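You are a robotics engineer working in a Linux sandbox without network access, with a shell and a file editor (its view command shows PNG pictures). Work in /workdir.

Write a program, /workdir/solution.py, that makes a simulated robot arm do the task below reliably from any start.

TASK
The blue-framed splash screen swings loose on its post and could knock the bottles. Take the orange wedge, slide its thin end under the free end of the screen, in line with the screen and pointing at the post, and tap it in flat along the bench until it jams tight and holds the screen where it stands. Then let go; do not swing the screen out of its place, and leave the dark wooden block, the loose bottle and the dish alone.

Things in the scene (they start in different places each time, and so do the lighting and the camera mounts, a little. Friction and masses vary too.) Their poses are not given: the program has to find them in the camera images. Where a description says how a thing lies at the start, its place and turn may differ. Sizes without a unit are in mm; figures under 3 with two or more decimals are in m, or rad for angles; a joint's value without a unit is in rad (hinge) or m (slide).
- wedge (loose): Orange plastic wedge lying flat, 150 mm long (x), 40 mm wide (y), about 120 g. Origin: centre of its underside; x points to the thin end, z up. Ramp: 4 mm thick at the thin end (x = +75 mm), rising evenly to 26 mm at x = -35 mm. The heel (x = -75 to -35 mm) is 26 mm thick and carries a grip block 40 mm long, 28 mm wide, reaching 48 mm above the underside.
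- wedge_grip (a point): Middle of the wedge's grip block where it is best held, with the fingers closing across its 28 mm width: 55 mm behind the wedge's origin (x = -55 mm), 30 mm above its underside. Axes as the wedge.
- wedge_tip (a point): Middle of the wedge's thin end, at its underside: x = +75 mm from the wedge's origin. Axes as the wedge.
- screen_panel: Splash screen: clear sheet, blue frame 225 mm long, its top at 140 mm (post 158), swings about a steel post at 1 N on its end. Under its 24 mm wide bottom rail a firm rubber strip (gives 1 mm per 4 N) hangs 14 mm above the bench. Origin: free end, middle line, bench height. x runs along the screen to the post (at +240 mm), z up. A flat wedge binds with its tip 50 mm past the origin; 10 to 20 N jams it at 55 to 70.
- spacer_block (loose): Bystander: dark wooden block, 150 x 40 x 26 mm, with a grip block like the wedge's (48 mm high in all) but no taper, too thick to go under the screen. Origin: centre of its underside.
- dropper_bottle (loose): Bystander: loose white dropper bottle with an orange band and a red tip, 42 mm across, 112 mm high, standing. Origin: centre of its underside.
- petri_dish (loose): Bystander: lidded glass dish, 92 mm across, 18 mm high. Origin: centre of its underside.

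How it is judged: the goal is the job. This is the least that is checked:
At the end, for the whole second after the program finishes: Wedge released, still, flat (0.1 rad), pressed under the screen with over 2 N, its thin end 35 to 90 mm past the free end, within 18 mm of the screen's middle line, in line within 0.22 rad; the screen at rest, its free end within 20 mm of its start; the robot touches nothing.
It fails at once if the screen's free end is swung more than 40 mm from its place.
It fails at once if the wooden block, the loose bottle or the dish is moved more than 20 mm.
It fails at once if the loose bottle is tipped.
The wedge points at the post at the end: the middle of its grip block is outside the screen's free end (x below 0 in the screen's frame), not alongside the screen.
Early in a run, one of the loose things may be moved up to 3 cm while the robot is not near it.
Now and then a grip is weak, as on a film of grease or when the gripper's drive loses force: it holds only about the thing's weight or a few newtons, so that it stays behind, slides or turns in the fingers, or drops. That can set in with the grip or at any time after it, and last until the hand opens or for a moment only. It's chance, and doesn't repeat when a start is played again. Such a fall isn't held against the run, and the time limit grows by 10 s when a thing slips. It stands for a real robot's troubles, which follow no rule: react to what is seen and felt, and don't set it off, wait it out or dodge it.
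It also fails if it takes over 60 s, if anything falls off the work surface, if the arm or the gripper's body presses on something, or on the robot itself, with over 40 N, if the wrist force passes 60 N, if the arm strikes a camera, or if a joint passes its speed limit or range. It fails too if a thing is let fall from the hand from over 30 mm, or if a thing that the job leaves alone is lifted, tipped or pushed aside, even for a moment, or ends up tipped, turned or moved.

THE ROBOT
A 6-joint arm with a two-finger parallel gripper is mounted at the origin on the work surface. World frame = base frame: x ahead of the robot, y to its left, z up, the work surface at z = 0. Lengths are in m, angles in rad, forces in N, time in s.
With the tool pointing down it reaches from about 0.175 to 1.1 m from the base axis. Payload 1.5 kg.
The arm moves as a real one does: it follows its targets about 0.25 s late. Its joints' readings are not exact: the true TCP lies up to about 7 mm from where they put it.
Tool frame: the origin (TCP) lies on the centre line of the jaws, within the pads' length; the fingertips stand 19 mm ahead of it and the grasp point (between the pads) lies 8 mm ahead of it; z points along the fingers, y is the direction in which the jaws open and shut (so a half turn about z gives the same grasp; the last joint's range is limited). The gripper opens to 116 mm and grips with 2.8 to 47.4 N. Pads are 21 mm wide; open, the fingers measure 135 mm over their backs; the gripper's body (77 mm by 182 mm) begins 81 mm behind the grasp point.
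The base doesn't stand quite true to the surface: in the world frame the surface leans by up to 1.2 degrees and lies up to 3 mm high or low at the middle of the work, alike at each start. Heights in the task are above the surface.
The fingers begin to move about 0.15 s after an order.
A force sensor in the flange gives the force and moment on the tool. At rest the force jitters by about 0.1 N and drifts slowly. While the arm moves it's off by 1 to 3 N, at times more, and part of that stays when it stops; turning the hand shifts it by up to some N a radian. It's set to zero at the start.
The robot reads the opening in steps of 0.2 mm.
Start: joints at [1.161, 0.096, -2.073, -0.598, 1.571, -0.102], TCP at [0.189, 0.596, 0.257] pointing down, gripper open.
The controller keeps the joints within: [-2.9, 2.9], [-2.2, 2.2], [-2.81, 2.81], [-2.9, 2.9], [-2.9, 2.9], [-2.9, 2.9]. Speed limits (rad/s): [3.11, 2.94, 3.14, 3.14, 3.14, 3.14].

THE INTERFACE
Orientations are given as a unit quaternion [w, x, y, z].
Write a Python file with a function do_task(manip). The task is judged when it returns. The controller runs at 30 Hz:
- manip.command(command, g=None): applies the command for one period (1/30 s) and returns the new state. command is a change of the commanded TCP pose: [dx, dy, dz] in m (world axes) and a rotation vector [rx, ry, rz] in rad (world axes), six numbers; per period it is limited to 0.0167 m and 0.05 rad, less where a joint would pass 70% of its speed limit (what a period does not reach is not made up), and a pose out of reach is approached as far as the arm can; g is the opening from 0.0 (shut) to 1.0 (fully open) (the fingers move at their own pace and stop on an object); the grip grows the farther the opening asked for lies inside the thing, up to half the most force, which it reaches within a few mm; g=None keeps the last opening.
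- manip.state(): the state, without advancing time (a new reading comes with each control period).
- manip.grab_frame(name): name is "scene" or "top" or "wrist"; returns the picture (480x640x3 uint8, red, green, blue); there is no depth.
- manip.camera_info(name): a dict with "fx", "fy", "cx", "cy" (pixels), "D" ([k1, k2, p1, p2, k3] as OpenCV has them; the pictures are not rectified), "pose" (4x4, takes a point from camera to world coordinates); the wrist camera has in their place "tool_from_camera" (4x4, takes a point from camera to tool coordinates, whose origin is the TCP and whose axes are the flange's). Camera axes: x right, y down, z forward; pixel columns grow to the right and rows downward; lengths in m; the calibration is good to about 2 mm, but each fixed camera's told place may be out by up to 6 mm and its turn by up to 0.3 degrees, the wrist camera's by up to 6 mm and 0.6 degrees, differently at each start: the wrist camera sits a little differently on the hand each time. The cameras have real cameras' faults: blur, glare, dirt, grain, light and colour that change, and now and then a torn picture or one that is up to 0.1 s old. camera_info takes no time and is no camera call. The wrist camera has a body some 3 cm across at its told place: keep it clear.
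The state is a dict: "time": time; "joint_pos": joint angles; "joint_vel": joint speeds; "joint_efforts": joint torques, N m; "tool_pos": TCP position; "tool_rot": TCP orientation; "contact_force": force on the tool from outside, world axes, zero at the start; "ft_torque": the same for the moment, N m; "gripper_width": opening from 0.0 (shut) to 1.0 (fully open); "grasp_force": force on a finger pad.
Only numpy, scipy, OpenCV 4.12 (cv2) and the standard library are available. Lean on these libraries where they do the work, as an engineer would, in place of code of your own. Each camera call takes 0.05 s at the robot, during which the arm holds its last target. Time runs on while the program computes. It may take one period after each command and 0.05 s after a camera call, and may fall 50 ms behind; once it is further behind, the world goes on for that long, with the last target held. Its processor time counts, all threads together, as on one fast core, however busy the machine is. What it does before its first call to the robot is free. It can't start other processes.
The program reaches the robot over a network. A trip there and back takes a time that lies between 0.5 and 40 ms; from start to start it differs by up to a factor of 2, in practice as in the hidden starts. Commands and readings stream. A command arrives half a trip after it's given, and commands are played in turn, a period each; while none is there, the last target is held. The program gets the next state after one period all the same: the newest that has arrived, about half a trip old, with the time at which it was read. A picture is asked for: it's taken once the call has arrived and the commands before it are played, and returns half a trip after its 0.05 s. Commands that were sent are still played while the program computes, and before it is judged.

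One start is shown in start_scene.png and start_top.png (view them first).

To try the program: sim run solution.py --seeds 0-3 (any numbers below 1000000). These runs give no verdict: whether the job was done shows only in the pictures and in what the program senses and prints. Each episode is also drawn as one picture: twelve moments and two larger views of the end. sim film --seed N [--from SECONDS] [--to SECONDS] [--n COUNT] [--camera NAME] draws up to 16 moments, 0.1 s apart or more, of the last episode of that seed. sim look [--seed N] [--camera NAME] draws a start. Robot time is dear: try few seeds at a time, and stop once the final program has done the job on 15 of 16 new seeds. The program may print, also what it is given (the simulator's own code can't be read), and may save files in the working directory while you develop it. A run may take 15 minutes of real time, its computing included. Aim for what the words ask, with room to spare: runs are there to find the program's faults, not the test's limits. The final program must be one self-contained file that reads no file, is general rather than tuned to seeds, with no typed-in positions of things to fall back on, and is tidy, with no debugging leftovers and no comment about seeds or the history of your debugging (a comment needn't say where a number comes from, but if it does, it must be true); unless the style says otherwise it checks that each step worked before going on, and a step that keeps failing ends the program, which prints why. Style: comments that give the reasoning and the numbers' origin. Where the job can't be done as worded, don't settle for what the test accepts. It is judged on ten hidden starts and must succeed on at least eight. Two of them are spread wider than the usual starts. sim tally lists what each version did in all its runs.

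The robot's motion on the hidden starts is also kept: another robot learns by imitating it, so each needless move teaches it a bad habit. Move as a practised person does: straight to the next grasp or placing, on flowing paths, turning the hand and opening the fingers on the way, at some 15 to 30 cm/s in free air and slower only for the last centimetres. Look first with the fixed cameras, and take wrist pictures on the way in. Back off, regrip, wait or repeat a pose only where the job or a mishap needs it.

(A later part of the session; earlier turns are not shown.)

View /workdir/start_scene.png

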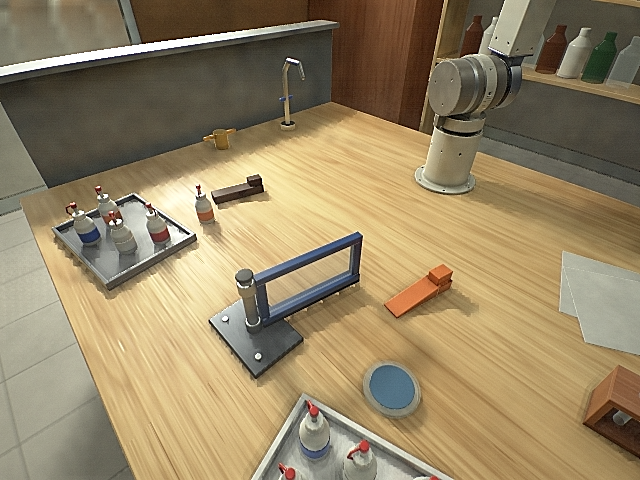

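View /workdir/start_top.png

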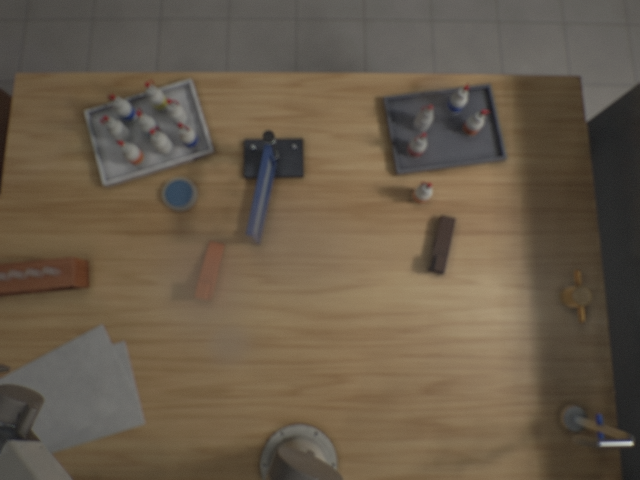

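```bash
cd /workdir; cat > vis.py <<'E'
import cv2
import numpy as np
from scipy.interpolate import BSpline
from scipy.ndimage import uniform_filter1d
from scipy.spatial.transform import Rotation

cv2.setNumThreads(1)    # all threads count against the clock, so more of them gain nothing


# ---------------------------------------------------------------- poses and shapes

def pose_of(position, yaw=0.0):
    """4x4 pose of an upright thing."""
    pose = np.eye(4)
    pose[:2, :2] = [[np.cos(yaw), -np.sin(yaw)], [np.sin(yaw), np.cos(yaw)]]
    pose[:3, 3] = position
    return pose


def apply(pose, points):
    return np.asarray(points) @ pose[:3, :3].T + pose[:3, 3]


def yaw_of(pose):
    return np.arctan2(pose[1, 0], pose[0, 0])


def wrap(angle):
    return (angle + np.pi) % (2 * np.pi) - np.pi


def box(x, y, z, far_top=None):
    """Corners (m) of a box given by its ranges in mm; far_top slopes the top along x."""
    tops = (z[1], z[1] if far_top is None else far_top)
    return np.array([[x[i], y[j], h] for i in (0, 1) for j in (0, 1) for h in (z[0], tops[i])]) / 1000


class Shape:
    """A union of boxes, with points along their edges for matching to pictures."""

    FACES = [(0, 1, 3, 2), (4, 6, 7, 5), (0, 4, 5, 1), (2, 3, 7, 6), (0, 2, 6, 4), (1, 5, 7, 3)]

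    def __init__(self, boxes, spacing=0.004):
        self.planes = np.zeros((len(boxes), 6, 4))      # outward normal and offset of each face
        points, tangents, faces = [], [], []
        for b, corners in enumerate(boxes):
            for f, face in enumerate(self.FACES):
                p = corners[list(face)]
                normal = np.cross(p[1] - p[0], p[2] - p[0])
                normal /= np.linalg.norm(normal)
                self.planes[b, f] = [*normal, -normal @ p[0]]
                for g in range(f):
                    shared = list(set(face) & set(self.FACES[g]))
                    if shared:
                        start, end = corners[shared]
                        length = np.linalg.norm(end - start)
                        count = max(1, round(length / spacing))
                        points += [start + (end - start) * (i + 0.5) / count for i in range(count)]
                        tangents += [(end - start) / length] * count
                        faces += [self.planes[b, [f, g]]] * count
        self.points, self.tangents, self.faces = map(np.array, (points, tangents, faces))

    def covers(self, eye, points):
        """Which of the lines of sight from eye through points meet the shape (its own frame)."""
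        height = self.planes[..., :3] @ eye + self.planes[..., 3]
        slope = self.planes[..., :3] @ (points - eye).T
        reach = -height[..., None] / np.where(slope == 0, 1e-12, slope)
        enter = np.where(slope < 0, reach, 0).max(axis=1)
        leave = np.where(slope >= 0, reach, np.inf).min(axis=1)
        return (enter < leave).any(axis=0)

    def outline(self, eye):
        """Points on the silhouette as seen from eye, and the unit vectors that lead out of it."""
        facing = self.faces[..., :3] @ eye + self.faces[..., 3] > 0
        rim = facing[:, 0] != facing[:, 1]
        points = self.points[rim]
        out = np.cross(self.tangents[rim], points - eye)
        out *= np.sign(np.einsum("ij,ikj->i", out, self.faces[rim][..., :3]))[:, None]
        out /= np.linalg.norm(out, axis=1, keepdims=True) + 1e-12
        free = ~self.covers(eye, points + 0.003 * out)
        return points[free], out[free]


WEDGE = Shape([box((-35, 75), (-20, 20), (0, 26), far_top=4),
               box((-75, -35), (-20, 20), (0, 26)),
               box((-75, -35), (-14, 14), (26, 48))])
SCREEN = Shape([box((0, 225), (-12, 12), (20, 34)),
                box((0, 225), (-8, 8), (126, 140)),
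                box((0, 14), (-8, 8), (34, 126)),
                box((211, 225), (-8, 8), (34, 126))], spacing=0.005)


# ---------------------------------------------------------------- vision

LOG = np.log(np.arange(256, dtype=np.float32) + 16)     # the 16 keeps grain in dark parts down
# Weights on (log red, log green, log blue): ratios don't change with shade or exposure.
ORANGE, BLUE, DARK = (1.0, -1.0, 0.0), (-1.0, 0.0, 1.0), (-0.33, -0.33, -0.33)


class View:
    """A picture with its camera's model and pose."""

    def __init__(self, image, info, pose, shift_sigma=0.01):
        self.image, self.pose, self.shift_sigma = image, np.asarray(pose), shift_sigma
        self.matrix = np.array([[info["fx"], 0, info["cx"]], [0, info["fy"], info["cy"]], [0, 0, 1]])
        self.distortion = np.asarray(info["D"], float)
        self.maps = {}

    def colour(self, weights):
        if weights not in self.maps:
            soft = cv2.GaussianBlur(self.image, (5, 5), 0.9)
            self.maps[weights] = cv2.transform(cv2.LUT(soft, LOG), np.array([weights], np.float32))
        return self.maps[weights]

    def project(self, points):
        """Pixels of world points, their derivatives by the points, and which lie in the picture."""
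        local = apply(np.linalg.inv(self.pose), points)
        # The lens model folds back far off the axis; no camera here sees beyond a slope of 1.25.
        ahead = np.hypot(local[:, 0], local[:, 1]) < 1.25 * local[:, 2]
        local[~ahead] = (0, 0, 1)
        pixels, jacobian = cv2.projectPoints(local, np.zeros(3), np.zeros(3), self.matrix, self.distortion)
        pixels = pixels[:, 0]
        seen = ahead & (pixels > 3).all(axis=1) & (pixels < np.array(self.image.shape[1::-1]) - 4).all(axis=1)
        return pixels, jacobian[:, 3:6].reshape(-1, 2, 3) @ self.pose[:3, :3].T, seen


class Grid:
    """Square cells over part of the bench, for looking at pictures as if from straight above."""

    def __init__(self, low, high, cell):
        self.low, self.cell = np.asarray(low, float), cell
        self.size = tuple(4 * np.ceil((np.asarray(high) - low) / cell / 4).astype(int))

    def place(self, index):
        return self.low + self.cell * np.asarray(index)

    def plan_view(self, view, z):
        """The picture laid onto the plane at height z, and which cells it covers."""
        # The mapping is smooth, so it is worked out for every fourth cell and interpolated.
        index = np.moveaxis(np.mgrid[1.5:self.size[0]:4, 1.5:self.size[1]:4], 0, -1)
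        xy = self.place(index).reshape(-1, 2)
        pixels, _, seen = view.project(np.column_stack([xy, np.full(len(xy), z)]))
        table = np.column_stack([pixels, seen]).astype(np.float32).reshape(*index.shape[:2], 3)
        table = cv2.resize(table, self.size[::-1], interpolation=cv2.INTER_LINEAR)
        rgb = cv2.remap(cv2.blur(view.image, (3, 3)), table[..., 0], table[..., 1], cv2.INTER_LINEAR)
        return rgb.astype(np.float32), table[..., 2] > 0.999

    def excess(self, view, z, channel, against):
        """How much more of one colour than the bench's wood has, in units of the wood's brightness.

        Wood comes out near 0 in light and shade. Dark things do too, which tells the orange
        wedge from the wooden block of much the same hue.
        """
        rgb, seen = self.plan_view(view, z)
        if not seen.any():
            return np.zeros(self.size, np.float32)
        wood = np.median(rgb[::3, ::3][seen[::3, ::3]], axis=0) + 1
        return (rgb[..., channel] / wood[channel] - rgb[..., against] / wood[against]) * seen

    def find_bars(self, picture, length, width, angles, count):
        """The best places (x, y, angle) for a bright bar with a darker rim, by matched filter."""
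        half = int((length / 2 + 0.03) / self.cell)
        x, y = np.mgrid[-half:half + 1, -half:half + 1] * self.cell
        scores = []
        for angle in angles:
            beyond = np.maximum(np.abs(x * np.cos(angle) + y * np.sin(angle)) - length / 2,
                                np.abs(y * np.cos(angle) - x * np.sin(angle)) - width / 2)
            bar, rim = beyond < 0, (beyond > 0.006) & (beyond < 0.026)
            scores.append(cv2.filter2D(picture, -1, (bar / bar.sum() - rim / rim.sum()).astype(np.float32),
                                       borderType=cv2.BORDER_CONSTANT))
        scores = np.array(scores)
        best = scores.max(axis=0)
        found = []
        for _ in range(count):
            i, j = np.unravel_index(best.argmax(), best.shape)
            found.append((self.place((i, j)), angles[scores[:, i, j].argmax()], best[i, j]))
            cv2.circle(best, (int(j), int(i)), half, -1.0, -1)
        return found


def match_edges(shape, pose, view, shift, weights, reach, hidden_by):
    """Seek the colour step across the shape's outline, up to reach (m) from where pose puts it.

    Gives, for each outline point in view: the distance to the step (pixels), its strength, and
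    the derivative of the outline's pixel position by the pose and by the picture's shift.
    """
    eye = view.pose[:3, 3]
    points, out = shape.outline(apply(np.linalg.inv(pose), eye))
    points, out = apply(pose, points), out @ pose[:3, :3].T
    if not len(points):
        return None
    pixels, jacobian, seen = view.project(points)
    for other, other_pose in hidden_by:
        back = np.linalg.inv(other_pose)
        for side in (-0.003, 0.003):
            seen &= ~other.covers(apply(back, eye), apply(back, points + side * out))
    if seen.sum() < 4:
        return None
    points, out, pixels, jacobian = points[seen], out[seen], pixels[seen] + shift, jacobian[seen]
    along = np.einsum("nij,nj->ni", jacobian, np.cross(out, points - eye))
    normal = np.column_stack([along[:, 1], -along[:, 0]]) / np.linalg.norm(along, axis=1, keepdims=True)
    scale = np.einsum("ni,nij,nj->n", normal, jacobian, out)         # pixels per metre
    normal *= np.sign(scale)[:, None]
    span = max(3, int(reach * np.abs(scale).mean()))
    offsets = np.arange(-span - 2, span + 3)
    probes = (pixels[:, None] + offsets[:, None] * normal[:, None]).astype(np.float32)
    profile = cv2.remap(view.colour(weights), probes, None, cv2.INTER_LINEAR, borderMode=cv2.BORDER_REPLICATE)
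    step = (profile[:, :-4] + profile[:, 1:-3] - profile[:, 3:-1] - profile[:, 4:]) / 2
    # Of two steps alike, the nearer is the likelier.
    peak = (step * (1 - 0.4 * (offsets[2:-2] / span) ** 2)).argmax(axis=1).clip(1, 2 * span - 1)
    before, strength, after = (step[np.arange(len(step)), peak + k] for k in (-1, 0, 1))
    fraction = ((after - before) / np.maximum(2 * (2 * strength - before - after), 1e-6)).clip(-1, 1)
    by_move = np.einsum("ni,nij->nj", normal, jacobian)
    by_turn = np.cross(points - pose[:3, 3], by_move)
    rotation = pose[:3, :3]
    return peak - span + fraction, strength, np.hstack([by_move @ rotation, by_turn @ rotation]), normal


def fit(shape, guess, views, weights, sigma, reaches, hidden_by=()):
    """Refine a pose until the shape's outline lies on the colour edges of all views.

    sigma: how far the guess may be out along and about its own axes. Each picture may also
    shift by its shift_sigma, which takes up the error in a fixed camera's told pose.
    Returns the pose and the share of the visible outline that lies on a clear edge.
    """
    prior = 1 / np.concatenate([sigma] + [[view.shift_sigma] * 2 for view in views]) ** 2
    state, pose, support = np.zeros(len(prior)), guess, 0.0
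    for reach in reaches:
        rows, gaps, trust = [], [], []
        for k, view in enumerate(views):
            columns = slice(6 + 2 * k, 8 + 2 * k)
            match = match_edges(shape, pose, view, state[columns], weights, reach, hidden_by)
            if match is not None:
                gap, strength, by_pose, by_shift = match
                row = np.zeros((len(gap), len(prior)))
                row[:, :6], row[:, columns] = by_pose, by_shift
                rows.append(row)
                gaps.append(gap)
                # A step under 0.04 is grain or wood figure; from 0.16 on it is a clear edge.
                trust.append(((strength - 0.04) / 0.12).clip(0, 1))
        if not rows:
            return guess, 0.0
        rows, gaps, trust = np.vstack(rows), np.concatenate(gaps), np.concatenate(trust)
        change = np.zeros(len(prior))
        for _ in range(5):      # least squares, reweighted (Cauchy) against false edges
            miss = gaps - rows @ change
            spread = max(1.0, 1.5 * np.abs(miss) @ trust / (trust.sum() + 1e-9))
            # Neighbouring points err together, so each counts as if it were good to 2 pixels.
            weighted = rows.T * (trust / (1 + (miss / spread) ** 2) / 2 ** 2)
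            change = np.linalg.solve(weighted @ rows + np.diag(prior), weighted @ gaps - prior * state)
        state += change
        moved = pose_of(state[:3])
        moved[:3, :3] = Rotation.from_rotvec(state[3:6]).as_matrix()
        pose = guess @ moved
        support = np.mean(trust * np.exp(-((gaps - rows @ change) / 1.5) ** 2))
    return pose, support


ON_BENCH = np.array([0.03, 0.03, 0.008, 0.01, 0.01, 0.2])


def find_wedge(views, grid, z, hidden_by=(), count=3):
    orange = sum(grid.excess(view, z + 0.02, 0, 1) for view in views) / len(views)
    best = (0.0, None, 0.0)
    for xy, angle, contrast in grid.find_bars(orange, 0.150, 0.040, np.arange(12) * np.pi / 12, count):
        for yaw in (angle, angle + np.pi):
            pose, support = fit(WEDGE, pose_of([*xy, z], yaw), views, ORANGE, ON_BENCH,
                                (0.02, 0.012, 0.006, 0.004), hidden_by)
            if DEBUG: print('   ',xy,round(yaw,2),round(contrast,3),round(support,2))
            if contrast * support > best[0]:
                best = (contrast * support, pose, support)
    return best[1:]


def find_screen(views, grid):
    blue = sum(grid.excess(view, z, 2, 0).clip(0, 1) for view in views for z in (0.028, 0.134))
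    (xy, angle, c), = grid.find_bars(blue, 0.225, 0.020, np.arange(36) * np.pi / 36, 1)
    grey = sum(grid.excess(view, 0.008, 2, 0) for view in views)
    if np.cos(angle)<0: angle-=np.pi
    guess = pose_of([*xy, 0], angle) @ pose_of([-0.1125, 0, 0])
    if DEBUG: print('   ',xy,angle,c)
    return fit(SCREEN, guess, views, BLUE, ON_BENCH, (0.016, 0.01, 0.006, 0.004, 0.004))
DEBUG=True
E
cat > t1.py <<'E'
import pickle,time
from vis import *
np.set_printoptions(precision=4,suppress=True)
def draw(view,shape,pose,size=110,s=3):
    p,_=shape.outline(apply(np.linalg.inv(pose),view.pose[:3,3])); uv,_,seen=view.project(apply(pose,p)); uv=uv[seen]
    c=((uv.min(0)+uv.max(0))/2-size/2).astype(int)
    im=cv2.warpAffine(view.image,np.array([[s,0,-c[0]*s],[0,s,-c[1]*s]],float),(size*s,size*s),flags=cv2.INTER_CUBIC)
    for q in (uv-c)*s: cv2.circle(im,(int(round(q[0])),int(round(q[1]))),1,(0,255,0),-1)
    return im
if __name__=='__main__':
  W=[];S=[]
  for i in range(12):
    d=pickle.load(open(f'data/s{i}.pkl','rb'))
    t=time.process_time()
    V=[View(d[n],d[n+'_info'],d[n+'_info']['pose'],2.0) for n in ('scene','top')]
    g=Grid((0.1,-0.8),(1.1,0.8),0.005)
    w,ws=find_wedge(V,g,0); t1=time.process_time(); s,ss=find_screen(V,g)
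    print(i,w[:3,3],round(yaw_of(w),3),round(ws,2),'|',s[:3,3],round(yaw_of(s),3),round(ss,2),t1-t,time.process_time()-t1)
    W.append(np.hstack([draw(v,WEDGE,w,106) for v in V])); S.append(np.hstack([draw(v,SCREEN,s,160,2) for v in V]))
  for n,A in (('m1',W),('m2',S)): cv2.imwrite(n+'.png',np.vstack([np.hstack(A[k:k+3]) for k in range(0,12,3)])[...,::-1])
  ims=[pickle.load(open(f'data/s{i}.pkl','rb'))['wrist'] for i in (0,2)]
  cv2.imwrite('m3.png',np.vstack([cv2.resize(np.hstack([(255*(im/255.)**.6).astype(np.uint8)[270:420,a:a+150] for a in (70,420)]),None,fx=5,fy=5,interpolation=cv2.INTER_CUBIC) for im in ims])[...,::-1])
E
OMP_NUM_THREADS=1 python3 t1.py
```

View /workdir/m1.png

View /workdir/m2.png

View /workdir/m3.png

```text
    [0.53 0.41] 2.88 0.212 0.71
    [0.53 0.41] 6.02 0.212 0.48
    [ 0.95  -0.215] 0.0 0.119 0.24
    [ 0.95  -0.215] 3.14 0.119 0.21
    [ 0.85 -0.25] 1.57 0.116 0.12
    [ 0.85 -0.25] 4.71 0.116 0.13
    [ 0.7  -0.02] 0.0 2.230129
0 [0.5281 0.4106 0.0129] 2.874 0.71 | [ 0.5839 -0.0217  0.0062] 0.055 0.7 0.15534353899999997 0.2528474530000001
    [ 0.425 -0.39 ] 0.79 0.217 0.73
    [ 0.425 -0.39 ] 3.93 0.217 0.6
    [ 0.87  -0.435] 2.62 0.086 0.15
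    [ 0.87  -0.435] 5.76 0.086 0.13
    [ 0.36  -0.475] 1.05 0.08 0.17
    [ 0.36  -0.475] 4.19 0.08 0.43
    [0.81  0.065] 0.0 1.8291342
1 [ 0.432  -0.3922 -0.0044] 0.754 0.73 | [0.6986 0.0659 0.0007] -0.002 0.75 0.13953458200000002 0.2681791090000001
    [ 0.475 -0.305] 0.52 0.153 0.61
    [ 0.475 -0.305] 3.67 0.153 0.54
    [ 1.   -0.13] 1.57 0.108 0.21
    [ 1.   -0.13] 4.71 0.108 0.28
    [ 1.005 -0.235] 1.57 0.1 0.23
    [ 1.005 -0.235] 4.71 0.1 0.23
    [ 0.805 -0.03 ] 0.0 2.3550155
2 [ 0.4852 -0.2999 -0.0055] 0.411 0.61 | [ 0.6869 -0.0312 -0.0036] -0.029 0.75 0.10589858700000021 0.18532291899999986
    [0.435 0.36 ] 1.57 0.22 0.91
    [0.435 0.36 ] 4.71 0.22 0.64
    [ 0.485 -0.325] 0.0 0.157 0.64
    [ 0.485 -0.325] 3.14 0.157 0.56
    [ 0.86 -0.25] 1.57 0.094 0.23
    [ 0.86 -0.25] 4.71 0.094 0.18
    [0.645 0.07 ] -0.17453292519943275 2.00099
3 [0.4345 0.3668 0.0014] 1.72 0.91 | [ 0.5303  0.0915 -0.0022] -0.181 0.7 0.0875004960000001 0.17880373000000005
    [0.47 0.26] 1.57 0.276 0.94
    [0.47 0.26] 4.71 0.276 0.64
    [ 0.995 -0.17 ] 1.57 0.125 0.21
    [ 0.995 -0.17 ] 4.71 0.125 0.27
    [ 0.995 -0.29 ] 1.57 0.123 0.24
    [ 0.995 -0.29 ] 4.71 0.123 0.27
    [ 0.81  -0.075] 0.0 2.0301921
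4 [0.4665 0.2657 0.0043] 1.413 0.94 | [ 0.6975 -0.0691  0.0052] -0.026 0.78 0.085601488 0.2023822179999999
    [0.475 0.285] 1.05 0.359 0.67
    [0.475 0.285] 4.19 0.359 0.92
    [0.79 0.1 ] 2.88 0.093 0.39
    [0.79 0.1 ] 6.02 0.093 0.42
    [ 0.86 -0.43] 2.62 0.084 0.15
    [ 0.86 -0.43] 5.76 0.084 0.21
    [0.795 0.14 ] -0.26179938779914913 1.8249947
5 [0.473  0.2808 0.004 ] -2.172 0.92 | [0.6948 0.1712 0.0054] -0.269 0.69 0.10247998700000016 0.20832449200000003
    [ 0.42  -0.245] 0.52 0.241 0.59
    [ 0.42  -0.245] 3.67 0.241 0.8
    [ 0.87  -0.275] 2.88 0.094 0.13
    [ 0.87  -0.275] 6.02 0.094 0.18
    [ 0.875 -0.415] 2.09 0.087 0.1
    [ 0.875 -0.415] 5.24 0.087 0.15
    [0.82 0.03] 0.17453292519943295 1.8971364
6 [ 0.4065 -0.2564 -0.0033] -2.505 0.8 | [ 0.7122  0.0062 -0.0028] 0.219 0.71 0.08855871999999998 0.194303911
    [ 0.455 -0.44 ] 2.09 0.208 0.79
    [ 0.455 -0.44 ] 5.24 0.208 0.63
    [ 1.    -0.285] 1.57 0.141 0.33
    [ 1.    -0.285] 4.71 0.141 0.27
    [ 1.    -0.175] 1.57 0.123 0.27
    [ 1.    -0.175] 4.71 0.123 0.26
    [0.645 0.   ] -0.17453292519943275 2.32153
7 [ 0.4532 -0.4436 -0.0008] 2.123 0.79 | [0.5369 0.0182 0.0018] -0.146 0.79 0.08712469 0.163808575
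    [0.47 0.35] 2.09 0.189 0.81
    [0.47 0.35] 5.24 0.189 0.52
    [ 0.835 -0.395] 1.57 0.115 0.17
    [ 0.835 -0.395] 4.71 0.115 0.16
    [0.615 0.165] 0.26 0.092 0.37
    [0.615 0.165] 3.4 0.092 0.43
    [0.61 0.12] 0.2617993877991494 1.9393516
8 [ 0.4692  0.3555 -0.0002] 2.079 0.81 | [ 0.5084  0.0912 -0.0064] 0.247 0.63 0.08550845699999998 0.1769624000000003
    [ 0.39 -0.39] 2.09 0.252 0.66
    [ 0.39 -0.39] 5.24 0.252 0.57
    [ 1.   -0.42] 1.57 0.118 0.33
    [ 1.   -0.42] 4.71 0.118 0.34
    [ 1.    -0.295] 1.57 0.105 0.29
    [ 1.    -0.295] 4.71 0.105 0.35
    [ 0.665 -0.11 ] 0.17453292519943295 1.9656835
9 [ 0.3816 -0.3972 -0.0033] 2.263 0.66 | [ 0.5473 -0.1214  0.0043] 0.148 0.71 0.07630686000000031 0.17803866899999976
    [0.365 0.27 ] 2.36 0.279 0.59
    [0.365 0.27 ] 5.5 0.279 0.9
    [ 1.    -0.125] 1.57 0.1 0.23
    [ 1.    -0.125] 4.71 0.1 0.22
    [0.995 0.025] 1.57 0.098 0.12
    [0.995 0.025] 4.71 0.098 0.19
    [0.785 0.06 ] 0.0 2.359421
10 [0.365  0.2692 0.001 ] -0.796 0.9 | [0.6739 0.0662 0.0025] -0.059 0.78 0.0901276529999997 0.18271858299999977
    [0.445 0.315] 1.83 0.247 0.6
    [0.445 0.315] 4.97 0.247 0.81
    [ 1.    -0.385] 1.57 0.09 0.23
    [ 1.    -0.385] 4.71 0.09 0.26
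    [0.71  0.305] 1.83 0.088 0.22
    [0.71  0.305] 4.97 0.088 0.23
    [ 0.805 -0.04 ] -0.26179938779914913 1.9745936
11 [0.4417 0.3144 0.0022] -1.369 0.81 | [ 0.6979 -0.0082  0.0026] -0.262 0.78 0.09431991899999925 0.18631212200000036
```

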